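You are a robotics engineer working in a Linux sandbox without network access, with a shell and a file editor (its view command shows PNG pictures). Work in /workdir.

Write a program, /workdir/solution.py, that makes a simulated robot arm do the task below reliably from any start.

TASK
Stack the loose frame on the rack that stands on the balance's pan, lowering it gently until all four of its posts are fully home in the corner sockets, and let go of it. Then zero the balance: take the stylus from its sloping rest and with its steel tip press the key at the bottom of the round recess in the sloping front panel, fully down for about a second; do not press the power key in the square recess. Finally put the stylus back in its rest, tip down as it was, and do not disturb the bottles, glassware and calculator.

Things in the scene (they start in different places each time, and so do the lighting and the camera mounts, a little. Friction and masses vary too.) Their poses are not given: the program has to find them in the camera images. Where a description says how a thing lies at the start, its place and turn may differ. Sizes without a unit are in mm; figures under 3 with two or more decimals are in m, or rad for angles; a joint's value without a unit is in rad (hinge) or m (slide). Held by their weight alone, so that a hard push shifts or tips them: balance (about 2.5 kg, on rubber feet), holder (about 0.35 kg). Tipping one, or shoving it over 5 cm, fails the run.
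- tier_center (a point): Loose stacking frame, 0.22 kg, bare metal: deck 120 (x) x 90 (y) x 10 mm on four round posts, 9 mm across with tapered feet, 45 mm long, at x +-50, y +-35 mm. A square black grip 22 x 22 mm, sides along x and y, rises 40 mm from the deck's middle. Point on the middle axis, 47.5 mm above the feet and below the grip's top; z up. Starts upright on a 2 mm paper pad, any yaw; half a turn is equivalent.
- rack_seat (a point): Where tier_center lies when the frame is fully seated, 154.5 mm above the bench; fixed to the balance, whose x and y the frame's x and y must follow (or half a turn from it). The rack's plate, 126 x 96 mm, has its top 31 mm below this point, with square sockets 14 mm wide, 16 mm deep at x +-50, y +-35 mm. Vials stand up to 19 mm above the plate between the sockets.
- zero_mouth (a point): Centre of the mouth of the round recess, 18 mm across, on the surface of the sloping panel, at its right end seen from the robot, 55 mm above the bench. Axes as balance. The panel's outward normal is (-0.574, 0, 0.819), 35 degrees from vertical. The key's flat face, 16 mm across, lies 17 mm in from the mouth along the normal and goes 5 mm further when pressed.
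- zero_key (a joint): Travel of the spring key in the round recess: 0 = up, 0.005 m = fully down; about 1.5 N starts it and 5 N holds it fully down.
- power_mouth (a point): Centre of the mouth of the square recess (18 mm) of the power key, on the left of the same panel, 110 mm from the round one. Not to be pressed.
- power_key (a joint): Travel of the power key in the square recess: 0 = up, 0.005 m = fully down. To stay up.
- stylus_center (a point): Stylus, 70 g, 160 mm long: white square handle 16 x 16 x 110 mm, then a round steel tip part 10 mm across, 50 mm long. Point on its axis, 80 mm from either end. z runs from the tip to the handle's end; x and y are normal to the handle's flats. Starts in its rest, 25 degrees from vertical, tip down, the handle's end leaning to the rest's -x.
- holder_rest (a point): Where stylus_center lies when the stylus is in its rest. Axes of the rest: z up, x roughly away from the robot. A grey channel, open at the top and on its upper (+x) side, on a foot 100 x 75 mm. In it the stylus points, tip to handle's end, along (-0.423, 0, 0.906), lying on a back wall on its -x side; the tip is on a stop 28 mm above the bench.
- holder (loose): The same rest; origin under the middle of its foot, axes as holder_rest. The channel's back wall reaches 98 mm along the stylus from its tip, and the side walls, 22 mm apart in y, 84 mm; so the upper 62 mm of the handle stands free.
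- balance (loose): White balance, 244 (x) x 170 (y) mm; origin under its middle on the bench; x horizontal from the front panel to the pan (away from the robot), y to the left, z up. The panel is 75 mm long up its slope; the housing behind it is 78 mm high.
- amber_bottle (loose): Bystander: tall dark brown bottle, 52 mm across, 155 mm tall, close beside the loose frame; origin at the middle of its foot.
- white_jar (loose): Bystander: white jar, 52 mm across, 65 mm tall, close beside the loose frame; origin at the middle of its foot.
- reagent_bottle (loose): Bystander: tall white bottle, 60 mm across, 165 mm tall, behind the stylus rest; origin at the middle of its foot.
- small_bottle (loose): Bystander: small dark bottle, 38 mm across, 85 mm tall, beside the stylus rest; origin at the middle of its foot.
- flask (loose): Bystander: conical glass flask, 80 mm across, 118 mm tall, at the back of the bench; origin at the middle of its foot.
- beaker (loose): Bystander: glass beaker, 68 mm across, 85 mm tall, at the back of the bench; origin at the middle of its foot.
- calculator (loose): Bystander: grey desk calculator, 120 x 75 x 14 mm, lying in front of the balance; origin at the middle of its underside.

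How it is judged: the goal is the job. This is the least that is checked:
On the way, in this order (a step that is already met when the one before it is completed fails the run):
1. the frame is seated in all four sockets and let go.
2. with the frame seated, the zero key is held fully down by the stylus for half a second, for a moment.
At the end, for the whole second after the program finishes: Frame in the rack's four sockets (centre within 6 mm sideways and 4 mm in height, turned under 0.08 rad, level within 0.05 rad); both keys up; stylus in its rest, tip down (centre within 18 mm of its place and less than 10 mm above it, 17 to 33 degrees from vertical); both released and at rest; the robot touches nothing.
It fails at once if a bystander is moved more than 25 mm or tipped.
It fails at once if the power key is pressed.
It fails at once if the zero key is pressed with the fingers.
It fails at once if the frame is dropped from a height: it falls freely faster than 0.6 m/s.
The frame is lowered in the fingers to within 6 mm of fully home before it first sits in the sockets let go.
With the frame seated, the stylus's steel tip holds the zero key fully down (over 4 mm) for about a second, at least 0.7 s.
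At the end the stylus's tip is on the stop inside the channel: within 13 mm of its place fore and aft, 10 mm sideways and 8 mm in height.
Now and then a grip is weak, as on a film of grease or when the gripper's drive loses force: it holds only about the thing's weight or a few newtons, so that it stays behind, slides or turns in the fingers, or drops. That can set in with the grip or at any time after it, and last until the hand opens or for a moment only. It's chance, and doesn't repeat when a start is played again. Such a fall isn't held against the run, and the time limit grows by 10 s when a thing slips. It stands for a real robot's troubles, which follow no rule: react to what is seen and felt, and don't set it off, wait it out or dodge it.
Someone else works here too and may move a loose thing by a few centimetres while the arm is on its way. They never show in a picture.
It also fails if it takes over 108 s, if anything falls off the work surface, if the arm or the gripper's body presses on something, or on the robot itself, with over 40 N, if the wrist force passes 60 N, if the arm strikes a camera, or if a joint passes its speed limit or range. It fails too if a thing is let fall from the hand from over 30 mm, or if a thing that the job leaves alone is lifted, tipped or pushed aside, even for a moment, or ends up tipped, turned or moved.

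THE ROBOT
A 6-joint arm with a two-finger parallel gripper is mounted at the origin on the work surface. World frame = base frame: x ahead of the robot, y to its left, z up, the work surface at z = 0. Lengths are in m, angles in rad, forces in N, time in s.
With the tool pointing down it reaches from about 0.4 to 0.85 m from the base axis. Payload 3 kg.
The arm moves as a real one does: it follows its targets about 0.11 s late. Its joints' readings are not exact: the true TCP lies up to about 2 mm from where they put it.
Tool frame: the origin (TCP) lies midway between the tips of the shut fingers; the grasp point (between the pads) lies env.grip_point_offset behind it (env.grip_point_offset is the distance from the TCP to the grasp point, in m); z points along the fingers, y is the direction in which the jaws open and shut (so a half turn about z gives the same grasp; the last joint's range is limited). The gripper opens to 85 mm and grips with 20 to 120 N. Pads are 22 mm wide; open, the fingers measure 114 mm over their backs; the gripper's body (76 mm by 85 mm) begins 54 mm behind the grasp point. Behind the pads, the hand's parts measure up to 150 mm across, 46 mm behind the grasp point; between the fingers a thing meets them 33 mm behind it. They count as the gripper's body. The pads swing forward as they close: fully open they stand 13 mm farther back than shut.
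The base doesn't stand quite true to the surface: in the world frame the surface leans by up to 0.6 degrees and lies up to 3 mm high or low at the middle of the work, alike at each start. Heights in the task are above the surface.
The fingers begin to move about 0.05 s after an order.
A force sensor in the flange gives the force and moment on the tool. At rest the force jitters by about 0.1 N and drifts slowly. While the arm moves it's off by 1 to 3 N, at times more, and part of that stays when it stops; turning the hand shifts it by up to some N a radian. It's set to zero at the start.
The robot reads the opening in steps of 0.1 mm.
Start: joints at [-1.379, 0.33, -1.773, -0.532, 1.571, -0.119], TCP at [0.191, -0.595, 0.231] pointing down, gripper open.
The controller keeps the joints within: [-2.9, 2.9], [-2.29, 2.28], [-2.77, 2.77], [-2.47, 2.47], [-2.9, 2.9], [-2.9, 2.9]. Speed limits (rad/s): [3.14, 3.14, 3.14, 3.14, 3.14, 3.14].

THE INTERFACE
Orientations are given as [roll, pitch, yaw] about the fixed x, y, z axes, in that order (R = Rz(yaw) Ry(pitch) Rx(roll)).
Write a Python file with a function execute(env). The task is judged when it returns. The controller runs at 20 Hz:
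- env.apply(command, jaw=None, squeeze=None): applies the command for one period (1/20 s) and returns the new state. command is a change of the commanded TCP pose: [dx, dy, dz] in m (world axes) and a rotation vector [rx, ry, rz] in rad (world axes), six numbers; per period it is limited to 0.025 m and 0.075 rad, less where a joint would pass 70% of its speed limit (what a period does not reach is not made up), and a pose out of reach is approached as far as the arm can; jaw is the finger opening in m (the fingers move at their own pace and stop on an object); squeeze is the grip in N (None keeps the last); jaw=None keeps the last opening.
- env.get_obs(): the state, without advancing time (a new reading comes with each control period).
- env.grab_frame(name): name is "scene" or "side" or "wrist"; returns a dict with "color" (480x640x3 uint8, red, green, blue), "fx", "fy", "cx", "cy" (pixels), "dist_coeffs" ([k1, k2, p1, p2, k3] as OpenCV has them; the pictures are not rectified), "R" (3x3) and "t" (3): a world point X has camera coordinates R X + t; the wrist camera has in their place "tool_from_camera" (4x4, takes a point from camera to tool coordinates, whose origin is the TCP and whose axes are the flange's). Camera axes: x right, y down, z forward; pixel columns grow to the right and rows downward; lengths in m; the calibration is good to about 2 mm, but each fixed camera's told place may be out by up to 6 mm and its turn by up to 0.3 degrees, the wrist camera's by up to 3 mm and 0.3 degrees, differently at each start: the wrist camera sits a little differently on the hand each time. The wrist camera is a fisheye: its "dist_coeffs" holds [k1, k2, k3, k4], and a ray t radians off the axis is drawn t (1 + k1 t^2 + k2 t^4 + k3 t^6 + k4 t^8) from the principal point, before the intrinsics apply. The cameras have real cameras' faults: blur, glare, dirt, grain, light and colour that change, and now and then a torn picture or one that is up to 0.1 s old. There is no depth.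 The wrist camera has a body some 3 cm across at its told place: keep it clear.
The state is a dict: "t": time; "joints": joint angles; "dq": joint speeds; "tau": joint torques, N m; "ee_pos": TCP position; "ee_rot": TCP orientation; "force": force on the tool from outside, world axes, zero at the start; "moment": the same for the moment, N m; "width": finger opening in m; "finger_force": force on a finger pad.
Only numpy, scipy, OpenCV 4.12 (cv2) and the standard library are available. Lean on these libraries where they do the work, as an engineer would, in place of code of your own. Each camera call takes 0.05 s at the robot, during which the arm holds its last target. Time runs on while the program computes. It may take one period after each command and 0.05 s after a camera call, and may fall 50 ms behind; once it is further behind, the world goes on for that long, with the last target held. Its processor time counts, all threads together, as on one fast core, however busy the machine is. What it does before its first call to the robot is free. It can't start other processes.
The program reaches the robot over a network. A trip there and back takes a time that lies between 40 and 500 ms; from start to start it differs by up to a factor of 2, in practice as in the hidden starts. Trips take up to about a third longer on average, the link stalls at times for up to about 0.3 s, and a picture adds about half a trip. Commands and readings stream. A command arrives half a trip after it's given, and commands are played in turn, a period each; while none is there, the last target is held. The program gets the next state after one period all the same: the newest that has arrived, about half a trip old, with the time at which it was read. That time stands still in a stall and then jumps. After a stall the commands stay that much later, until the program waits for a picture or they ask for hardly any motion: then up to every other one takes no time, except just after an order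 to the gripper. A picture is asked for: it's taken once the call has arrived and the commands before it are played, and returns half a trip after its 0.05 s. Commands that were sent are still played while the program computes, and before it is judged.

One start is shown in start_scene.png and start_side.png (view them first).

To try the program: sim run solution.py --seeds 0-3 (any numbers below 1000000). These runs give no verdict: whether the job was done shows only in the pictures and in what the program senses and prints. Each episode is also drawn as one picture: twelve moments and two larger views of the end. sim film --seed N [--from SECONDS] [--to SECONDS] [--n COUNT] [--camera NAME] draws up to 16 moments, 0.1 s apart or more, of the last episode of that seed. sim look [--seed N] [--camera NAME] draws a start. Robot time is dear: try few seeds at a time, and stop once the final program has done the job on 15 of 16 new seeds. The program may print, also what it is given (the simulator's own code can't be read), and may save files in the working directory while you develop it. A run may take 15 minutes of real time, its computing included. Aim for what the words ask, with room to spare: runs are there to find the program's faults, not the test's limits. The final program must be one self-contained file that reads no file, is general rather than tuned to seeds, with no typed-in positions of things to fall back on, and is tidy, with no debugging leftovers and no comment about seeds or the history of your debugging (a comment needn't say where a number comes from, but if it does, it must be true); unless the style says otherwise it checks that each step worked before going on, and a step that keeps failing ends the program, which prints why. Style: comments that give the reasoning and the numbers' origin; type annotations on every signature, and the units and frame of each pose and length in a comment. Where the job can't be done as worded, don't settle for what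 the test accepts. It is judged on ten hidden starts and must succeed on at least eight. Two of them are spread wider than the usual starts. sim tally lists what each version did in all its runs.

```bash
cd /workdir; ls -la; sim --help; nproc; python3 -V
```

View /workdir/start_scene.png

View /workdir/start_side.png

```text
total 796
drwxr-xr-x  3 agent agent   4096 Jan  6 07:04 .
drwxr-xr-x 23 root  root    4096 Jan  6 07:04 ..
drwxr-xr-x  2 agent agent   4096 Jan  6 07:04 pics
-rw-r--r--  1 agent agent 401803 Jan  1  1970 start_scene.png
-rw-r--r--  1 agent agent 395340 Jan  1  1970 start_side.png
usage: sim [-h] {run,look,film,tally} ...

positional arguments:
  {run,look,film,tally}

options:
  -h, --help            show this help message and exit
4
Python 3.13.15
```

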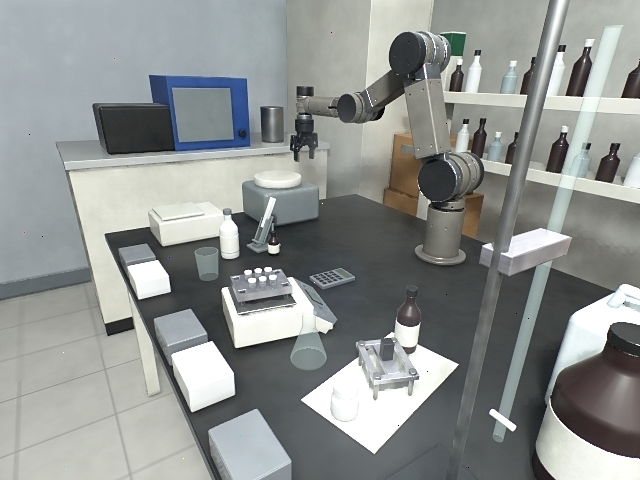

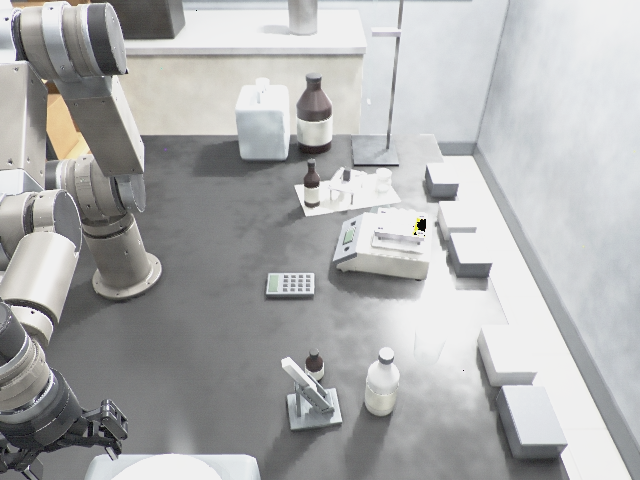

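```bash
cd /workdir; sim run --help; sim look --help; sim film --help; sim tally --help; ls pics; python3 -c "import cv2,scipy,numpy;print(cv2.__version__,scipy.__version__,numpy.__version__)"; pip list 2>/dev/null; for s in 0 1 2 3; do sim look --seed $s; done; ls -la pics
```

```text
usage: sim run [-h] [--seeds SEEDS] [--film] program

positional arguments:
  program

options:
  -h, --help     show this help message and exit
  --seeds SEEDS
  --film
usage: sim look [-h] [--seed SEED] [--camera CAMERA]

options:
  -h, --help       show this help message and exit
  --seed SEED
  --camera CAMERA
usage: sim film [-h] [--seed SEED] [--from START] [--to STOP] [--n N]
                [--camera CAMERA]

options:
  -h, --help       show this help message and exit
  --seed SEED
  --from START
  --to STOP
  --n N
  --camera CAMERA
usage: sim tally [-h] [program]

positional arguments:
  program

options:
  -h, --help  show this help message and exit
4.12.0 1.16.1 2.3.5
picture: /workdir/pics/look_1.png
picture: /workdir/pics/look_2.png
picture: /workdir/pics/look_3.png
picture: /workdir/pics/look_4.png
total 1804
drwxr-xr-x 2 agent agent   4096 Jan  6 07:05 .
drwxr-xr-x 3 agent agent   4096 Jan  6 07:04 ..
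-rw-r--r-- 1 agent agent 661959 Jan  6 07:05 look_1.png
-rw-r--r-- 1 agent agent 409131 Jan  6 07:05 look_2.png
-rw-r--r-- 1 agent agent 370597 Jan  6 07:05 look_3.png
-rw-r--r-- 1 agent agent 391669 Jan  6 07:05 look_4.png
```

View /workdir/pics/look_1.png

View /workdir/pics/look_2.png

View /workdir/pics/look_3.png

View /workdir/pics/look_4.png

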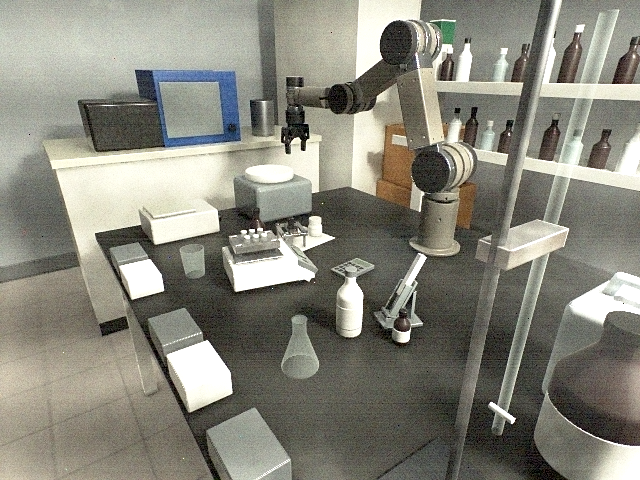

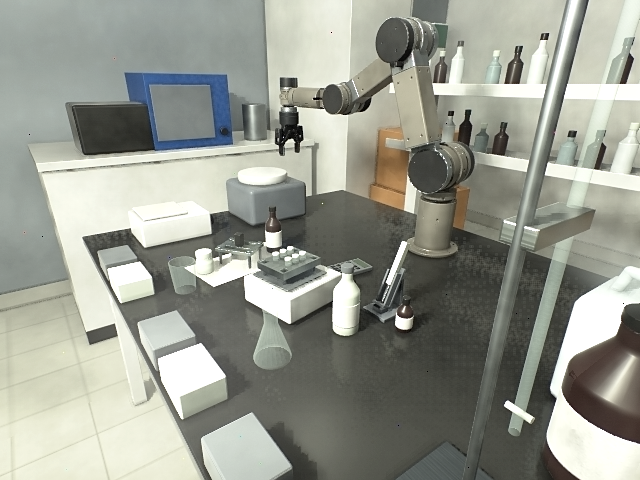

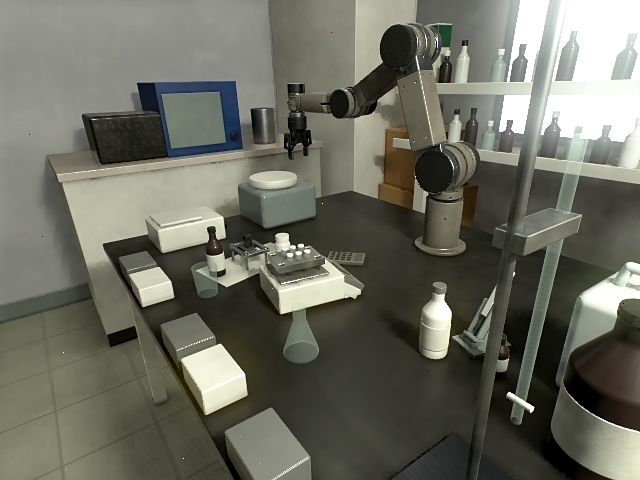

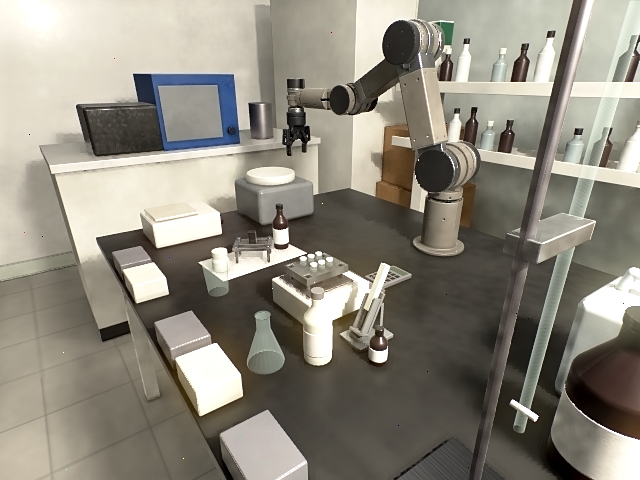

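```bash
cd /workdir; mkdir -p dev data; cat > dev/probe.py <<'E'
import numpy as np, pickle, time, os
from scipy.spatial.transform import Rotation as Rot
def execute(env):
    np.set_printoptions(precision=4,suppress=True)
    o=env.get_obs(); print(o, env.grip_point_offset, [a for a in dir(env) if not a.startswith('_')])
    for n in ['scene','side','wrist']:
        f=env.grab_frame(n); print(n,{k:v for k,v in f.items() if k!='color'}, env.get_obs()['t'])
    print(os.getcwd())
E
sim run dev/probe.py --seeds 0; sim look --seed 0 --camera wrist
```

```text
seed 0: ran (2.22 s)
  peaks (forces smoothed over 0.04 s; joint_speed as a share of its limit): {'wrist_N': 0.02, 'joint_speed': 0.0}
  printed:
    {'t': 0.0, 'joints': array([-1.3789,  0.3304, -1.7733, -0.5317,  1.5708, -0.119 ]), 'dq': array([ 0.0013, -0.0008, -0.0024, -0.0009, -0.0023, -0.0002]), 'tau': array([ -0.3326, -37.3531,  23.0931,  -5.6607,  -0.0065,   0.0065]), 'ee_pos': array([ 0.1912, -0.5948,  0.2307]), 'ee_rot': array([-3.1414,  0.0012, -1.2598]), 'force': array([0., 0., 0.]), 'moment': array([-0.0001, -0.0007,  0.0005]), 'finger_force': 0.0, 'width': 0.085422} 0.0187 ['PlanningError', 'apply', 'get_obs', 'grab_frame', 'grip_point_offset']
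    scene {'fx': 401.5, 'fy': 401.5, 'cx': 319.9, 'cy': 256.1, 'dist_coeffs': array([0.0427, 0.    , 0.    , 0.    , 0.    ]), 'R': array([[-0.8232,  0.5676,  0.009 ],
           [ 0.2398,  0.362 , -0.9008],
           [-0.5146, -0.7394, -0.4341]]), 't': array([ 0.3901, -0.0306,  1.4014])} 0.1917
    side {'fx': 461.06, 'fy': 460.9133333333333, 'cx': 322.09999999999997, 'cy': 239.18666666666664, 'dist_coeffs': array([ 0.0076, -0.0499, -0.0001, -0.0005,  0.0331]), 'R': array([[ 0.9999,  0.005 ,  0.0126],
           [ 0.013 , -0.6293, -0.777 ],
           [ 0.0041,  0.7771, -0.6293]]), 't': array([-0.5041,  0.0826,  1.203 ])} 0.5167
    wrist {'fx': 247.14000000000001, 'fy': 247.24400000000003, 'cx': 317.41999999999996, 'cy': 241.988, 'dist_coeffs': array([-0.0218,  0.0016, -0.0009, -0.0003]), 'tool_from_camera': array([[-0.0002, -0.9467, -0.322 ,  0.0824],
           [ 1.    , -0.0002,  0.0001,  0.0211],
           [-0.0001, -0.322 ,  0.9467, -0.143 ],
           [ 0.    ,  0.    ,  0.    ,  1.    ]])} 0.8417
    /workdir
1 run
picture: /workdir/pics/look_5.png
```

View /workdir/pics/look_5.png

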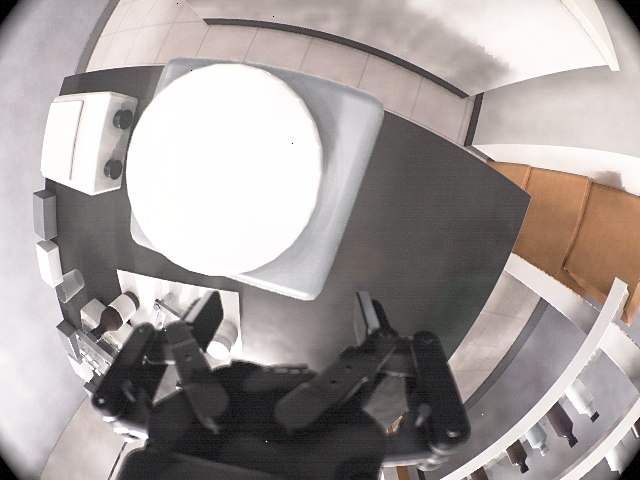

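```bash
cd /workdir; cat > dev/survey.py <<'E'
import numpy as np, pickle, time, os
from scipy.spatial.transform import Rotation as Rot
def down(yaw,pitch=0): return Rot.from_euler('z',yaw)*Rot.from_euler('y',pitch)*Rot.from_euler('x',np.pi)
def execute(env):
    np.set_printoptions(precision=4,suppress=True)
    o=env.get_obs(); S={'p':o['ee_pos'].copy(),'R':Rot.from_euler('xyz',o['ee_rot'])}
    log=[];fr=[]
    def move(p,R,v=0.35,w=1.2):
        p=np.array(p,float);d=p-S['p'];r=(R*S['R'].inv()).as_rotvec()
        n=int(max(np.linalg.norm(d)/v,np.linalg.norm(r)/w)*1.57*20)+3
        s=(1-np.cos(np.linspace(0,np.pi,n+1)))/2
        for k in np.diff(s):
            o=env.apply(np.r_[d*k,r*k]);log.append(o)
        S['p']=p;S['R']=R
    def snap(names=('wrist',)):
        for i in range(5): log.append(env.apply(np.zeros(6)))
        for n in names:
            t0=env.get_obs()['t'];f=env.grab_frame(n);f['name']=n;f['obs']=env.get_obs();fr.append(f)
            print(n,t0,f['obs']['t'],f['obs']['ee_pos']-S['p'],f['obs']['force'],f['obs']['joints'])
    snap(('scene','side'))
    move([0.45,-0.28,0.30],down(-0.3));snap()
    move([0.47,0,0.30],down(0));snap()
    move([0.45,0.28,0.30],down(0.3));snap()
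    move([0.58,0.0,0.22],down(0));snap()
    move([0.62,0.0,0.22],down(1.5));snap()
    k=len(os.listdir('data'))
    pickle.dump((fr,log),open(f'data/s{k}.pkl','wb'))
E
sim run dev/survey.py --seeds 0-2; ls data
cat > dev/dump.py <<'E'
import pickle,sys,cv2,numpy as np
fr,log=pickle.load(open(sys.argv[1],'rb'))
ims=[f['color'][:,:,::-1] for f in fr if f['name']=='wrist']
while len(ims)%3: ims.append(ims[0]*0)
cv2.imwrite('/tmp/a.png',np.vstack([np.hstack(ims[i:i+3]) for i in range(0,len(ims),3)]))
E
python3 dev/dump.py data/s1.pkl
```

View /tmp/a.png

```text
seed 0: ran (13.39 s)
  peaks (forces smoothed over 0.04 s; joint_speed as a share of its limit): {'wrist_N': 1.21, 'joint_speed': 0.35}
  printed:
    scene 0.1667 0.475 [ 0.  0. -0.] [ 0.0257 -0.1731 -0.3168] [-1.3788  0.3304 -1.7733 -0.5317  1.5708 -0.119 ]
    side 0.475 0.7167 [ 0.  0. -0.] [0.0087 0.0933 0.1036] [-1.3789  0.3304 -1.7733 -0.5317  1.5708 -0.119 ]
    wrist 3.0 3.325 [-0.0002 -0.0002  0.0021] [-8.8615 -3.1239 -0.3705] [-0.6976 -0.0097 -1.9354 -0.3592  1.5708 -0.3975]
    wrist 4.975 5.2833 [ 0.0001 -0.0003  0.0011] [-10.9938  -5.4537  -0.1726] [-0.159  -0.1817 -2.0887 -0.3377  1.5708 -0.1594]
    wrist 6.9333 7.25 [-0.0005 -0.0004  0.0002] [-12.2861  -7.9306  -0.5973] [ 0.4159 -0.0077 -1.9365 -0.3581  1.5708  0.116 ]
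    wrist 9.05 9.3583 [-0.0002 -0.0001  0.0005] [-11.1674  -4.6343  -0.0567] [-0.1285  0.2362 -1.9441 -0.6105  1.5708 -0.1284]
    wrist 11.7083 12.0167 [ 0.0002 -0.0013  0.0009] [ -7.2294 -19.0087  -0.6704] [-0.122   0.3335 -1.8079 -0.572   1.5708 -1.6207]
seed 1: ran (13.66 s)
  peaks (forces smoothed over 0.04 s; joint_speed as a share of its limit): {'wrist_N': 1.44, 'joint_speed': 0.35}
  printed:
    scene 0.175 0.5167 [-0. -0. -0.] [-0.3508  0.0944 -0.0859] [-1.3789  0.3304 -1.7733 -0.5317  1.5708 -0.119 ]
    side 0.5167 0.8583 [-0. -0.  0.] [-0.147  -0.0216  0.0007] [-1.3789  0.3304 -1.7733 -0.5317  1.5708 -0.119 ]
    wrist 3.1 3.4417 [-0.0002 -0.0002  0.0022] [2.5396 5.7679 0.3015] [-0.6976 -0.01   -1.9354 -0.3591  1.5708 -0.3975]
    wrist 5.1083 5.45 [-0.0001 -0.0002  0.001 ] [2.3846 7.9814 0.1766] [-0.159  -0.1822 -2.0891 -0.3377  1.5708 -0.1593]
    wrist 7.1 7.4333 [-0.0005 -0.0004  0.0002] [1.4157 9.6064 0.3873] [ 0.4159 -0.0076 -1.9366 -0.3582  1.5708  0.116 ]
    wrist 9.225 9.5917 [-0.0001 -0.0001  0.0005] [2.3743 8.2848 0.1093] [-0.1285  0.2362 -1.9441 -0.6105  1.5708 -0.1284]
    wrist 11.95 12.275 [ 0.0002 -0.0012  0.0009] [-5.8206 12.2161  0.0192] [-0.1219  0.3335 -1.8079 -0.5719  1.5708 -1.6207]
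seed 2: ran (13.98 s)
  peaks (forces smoothed over 0.04 s; joint_speed as a share of its limit): {'wrist_N': 1.22, 'joint_speed': 0.35}
  printed:
    scene 0.0333 0.525 [-0.  0. -0.] [-0.2098 -0.229   0.0609] [-1.3788  0.3304 -1.7733 -0.5317  1.5708 -0.119 ]
    side 0.525 0.8917 [-0. -0.  0.] [0.0089 0.0189 0.2588] [-1.3788  0.3304 -1.7733 -0.5317  1.5708 -0.119 ]
    wrist 3.15 3.5167 [-0.0002 -0.0002  0.0022] [0.7128 2.0165 0.2684] [-0.6976 -0.0098 -1.9353 -0.3591  1.5708 -0.3975]
    wrist 5.1667 5.5167 [-0.0002 -0.0002  0.001 ] [-0.7839  2.5872  0.4668] [-0.159  -0.1827 -2.0897 -0.3378  1.5708 -0.1593]
    wrist 7.1833 7.5583 [-0.0005 -0.0004  0.0001] [-1.3654  2.9677 -0.0229] [ 0.4159 -0.0075 -1.9364 -0.3582  1.5708  0.116 ]
    wrist 9.375 9.825 [-0.0001 -0.0002  0.0005] [-0.6107  2.757   0.303 ] [-0.1286  0.2362 -1.944  -0.6105  1.5708 -0.1285]
    wrist 12.15 12.5917 [ 0.0002 -0.001   0.0008] [-3.9743  2.1855 -0.2904] [-0.1215  0.3335 -1.8079 -0.5716  1.5708 -1.6207]
seed 0 drawn, picture: /workdir/pics/film_4_0.png
seed 1 drawn, picture: /workdir/pics/film_4_1.png
seed 2 drawn, picture: /workdir/pics/film_4_2.png
3 run
s0.pkl
s1.pkl
s2.pkl
```

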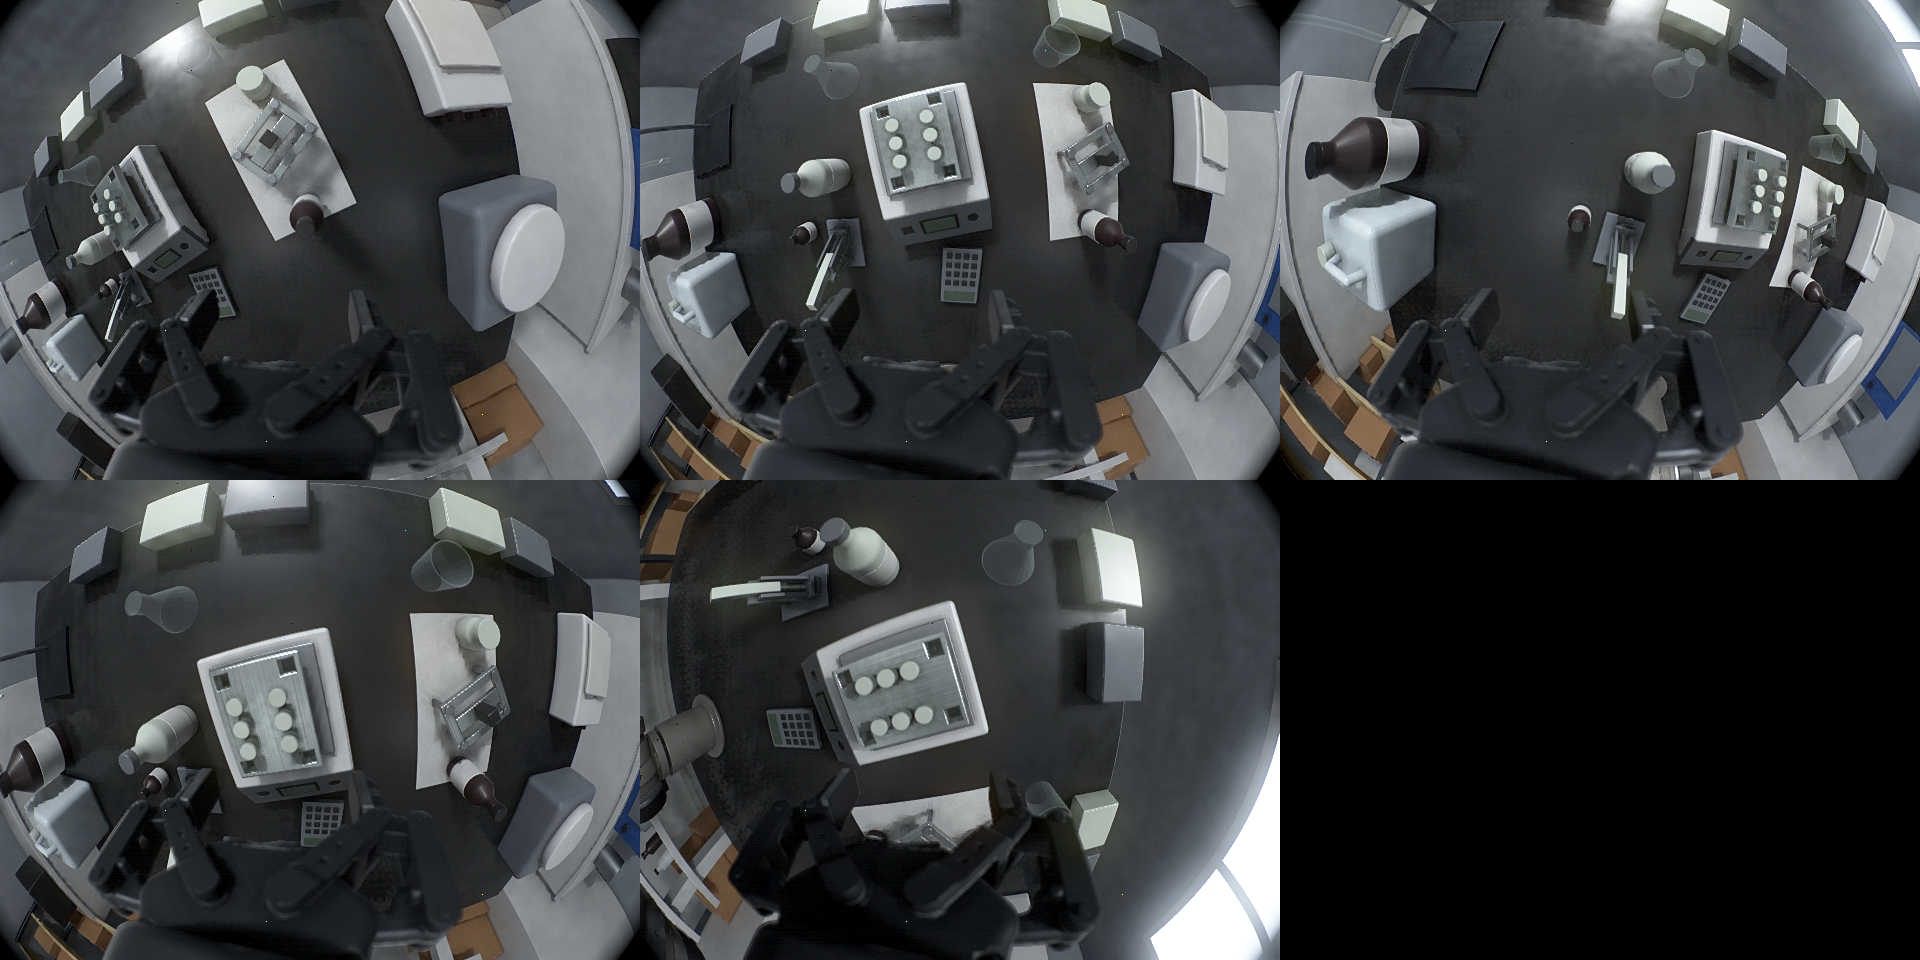

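```bash
cd /workdir; python3 dev/dump.py data/s0.pkl; cp /tmp/a.png /tmp/b.png; python3 dev/dump.py data/s2.pkl
```

View /tmp/a.png

View /tmp/b.png

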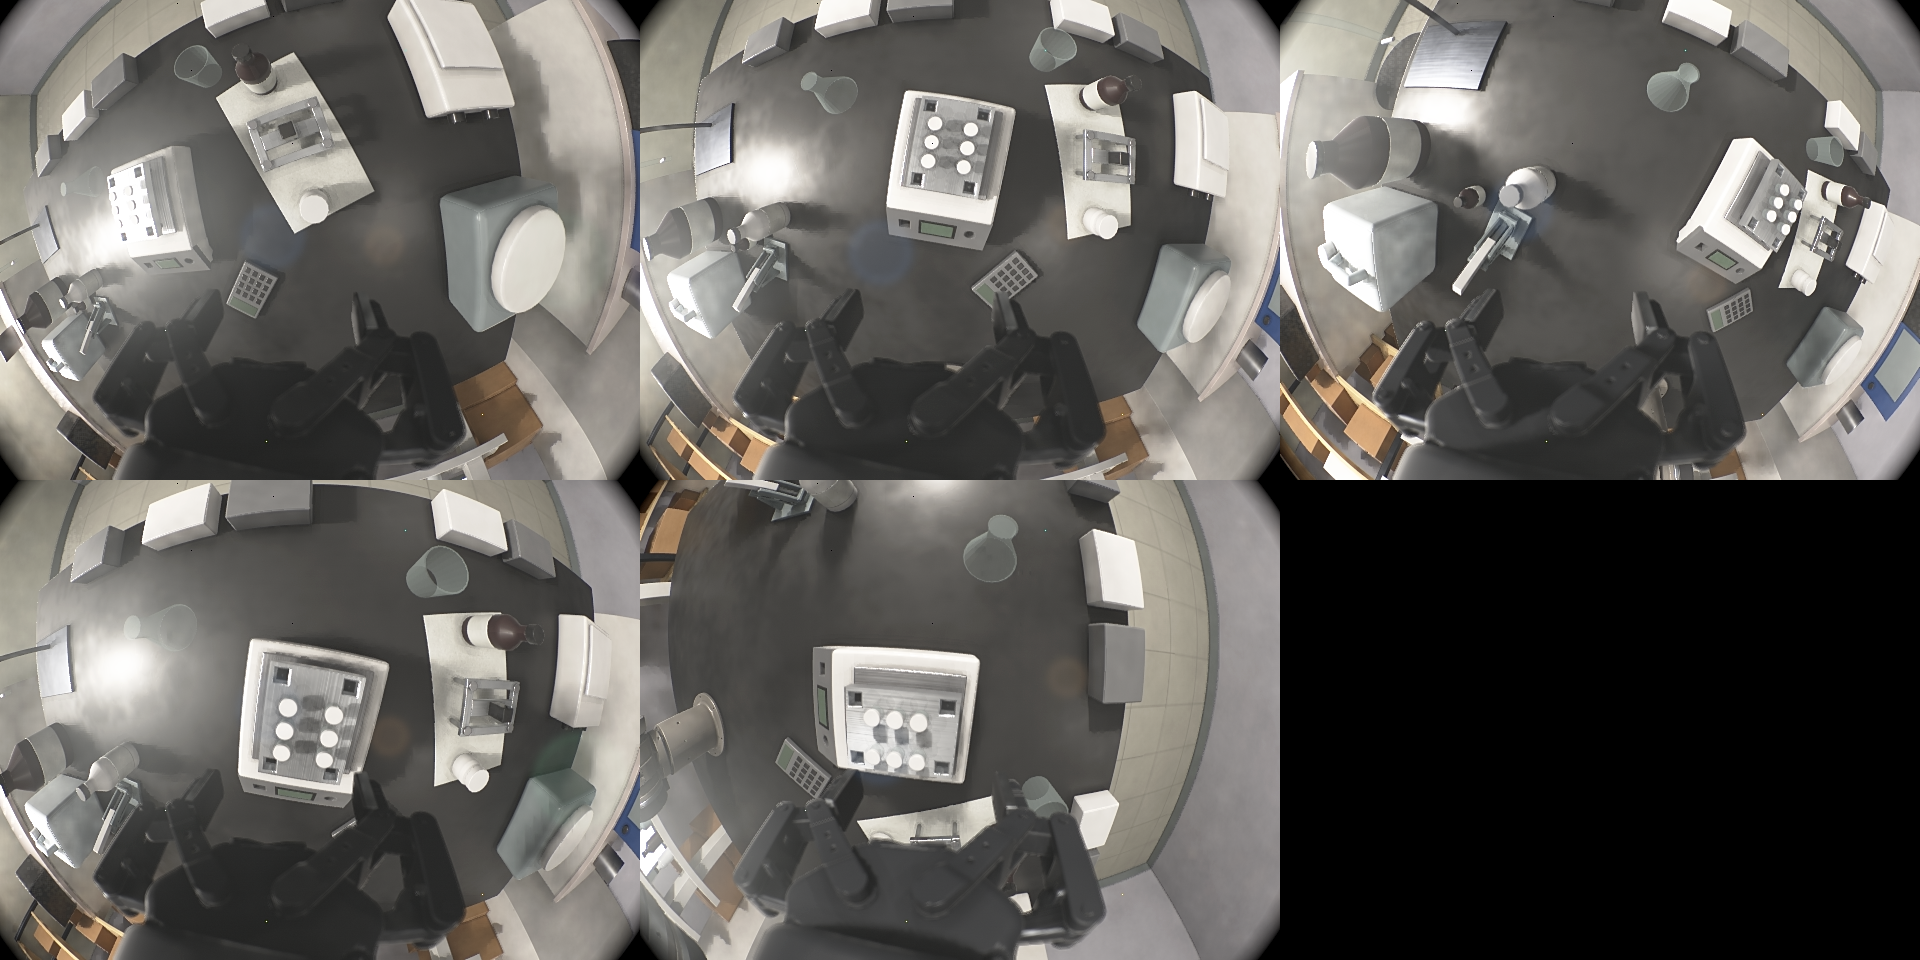

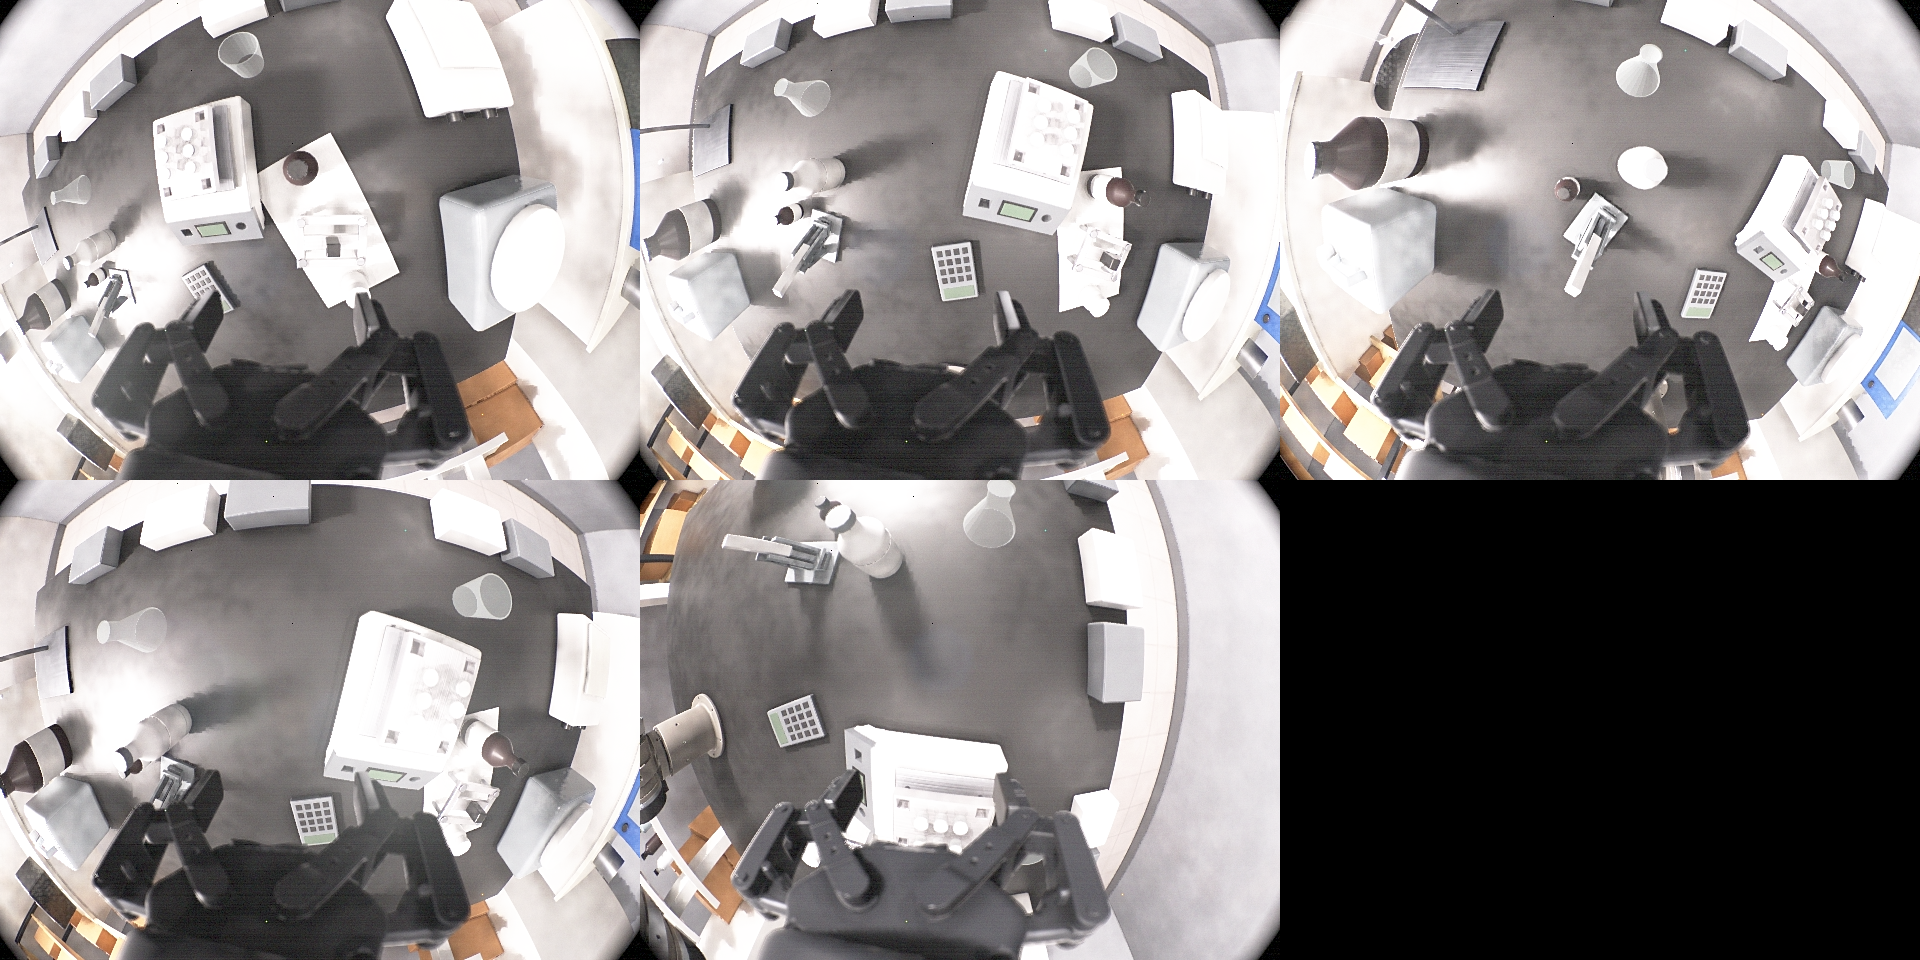

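```bash
cd /workdir; cat > dev/geo.py <<'E'
import numpy as np, cv2, pickle
from scipy.spatial.transform import Rotation as Rot
np.set_printoptions(precision=4,suppress=True,linewidth=160)
def campose(f):
    if 'R' in f:
        T=np.eye(4);T[:3,:3]=f['R'].T;T[:3,3]=-f['R'].T@f['t'];return T
    T=np.eye(4);T[:3,:3]=Rot.from_euler('xyz',f['obs']['ee_rot']).as_matrix();T[:3,3]=f['obs']['ee_pos']
    return T@f['tool_from_camera']
def proj(f,P,T=None):
    T=campose(f) if T is None else T
    c=(P-T[:3,3])@T[:3,:3];k=f['dist_coeffs']
    if 'R' in f:
        x=c[...,:2]/c[...,2:];r=(x*x).sum(-1,keepdims=True);x=x*(1+k[0]*r+k[1]*r*r+k[4]*r**3)
    else:
        r=np.hypot(c[...,0],c[...,1])+1e-12;t=np.arctan2(r,c[...,2]);u=t*t
        x=c[...,:2]*(t*(1+u*(k[0]+u*(k[1]+u*(k[2]+u*k[3]))))/r)[...,None]
    return x*[f['fx'],f['fy']]+[f['cx'],f['cy']]
def plane(f,o,ex,ey,w,h,res,T=None):
    a,b=np.meshgrid((np.arange(int(w/res))+.5)*res-w/2,(np.arange(int(h/res))+.5)*res-h/2)
    uv=proj(f,np.array(o)+a[...,None]*np.array(ex)+b[...,None]*np.array(ey),T).astype(np.float32)
    return cv2.remap(f['color'],uv[...,0],uv[...,1],cv2.INTER_CUBIC)[:,:,::-1].copy()
E
cat > dev/o.py <<'E'
from geo import *
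rows=[]
for s in range(3):
    fr,_=pickle.load(open(f'../data/s{s}.pkl','rb'))
    r=[]
    for i,z in((2,.097),(3,.123),(4,.1)):
        im=plane(fr[i],[.6,(i-3)*.2,z],[0,-1,0],[-1,0,0],.6,.5,.001)
        for k in range(0,600,100): cv2.line(im,(k,0),(k,500),(0,255,0));cv2.putText(im,'%.1f'%((i-3)*.2+.3-k/1000),(k,12),0,.4,(0,0,255))
        for k in range(50,500,100): cv2.line(im,(0,k),(600,k),(0,255,0));cv2.putText(im,'%.1f'%(.85-k/1000),(0,k),0,.4,(0,0,255))
        r.append(im)
    rows.append(np.hstack(r))
cv2.imwrite('/tmp/a.png',np.vstack(rows))
E
cd dev; python3 o.py
```

View /tmp/a.png

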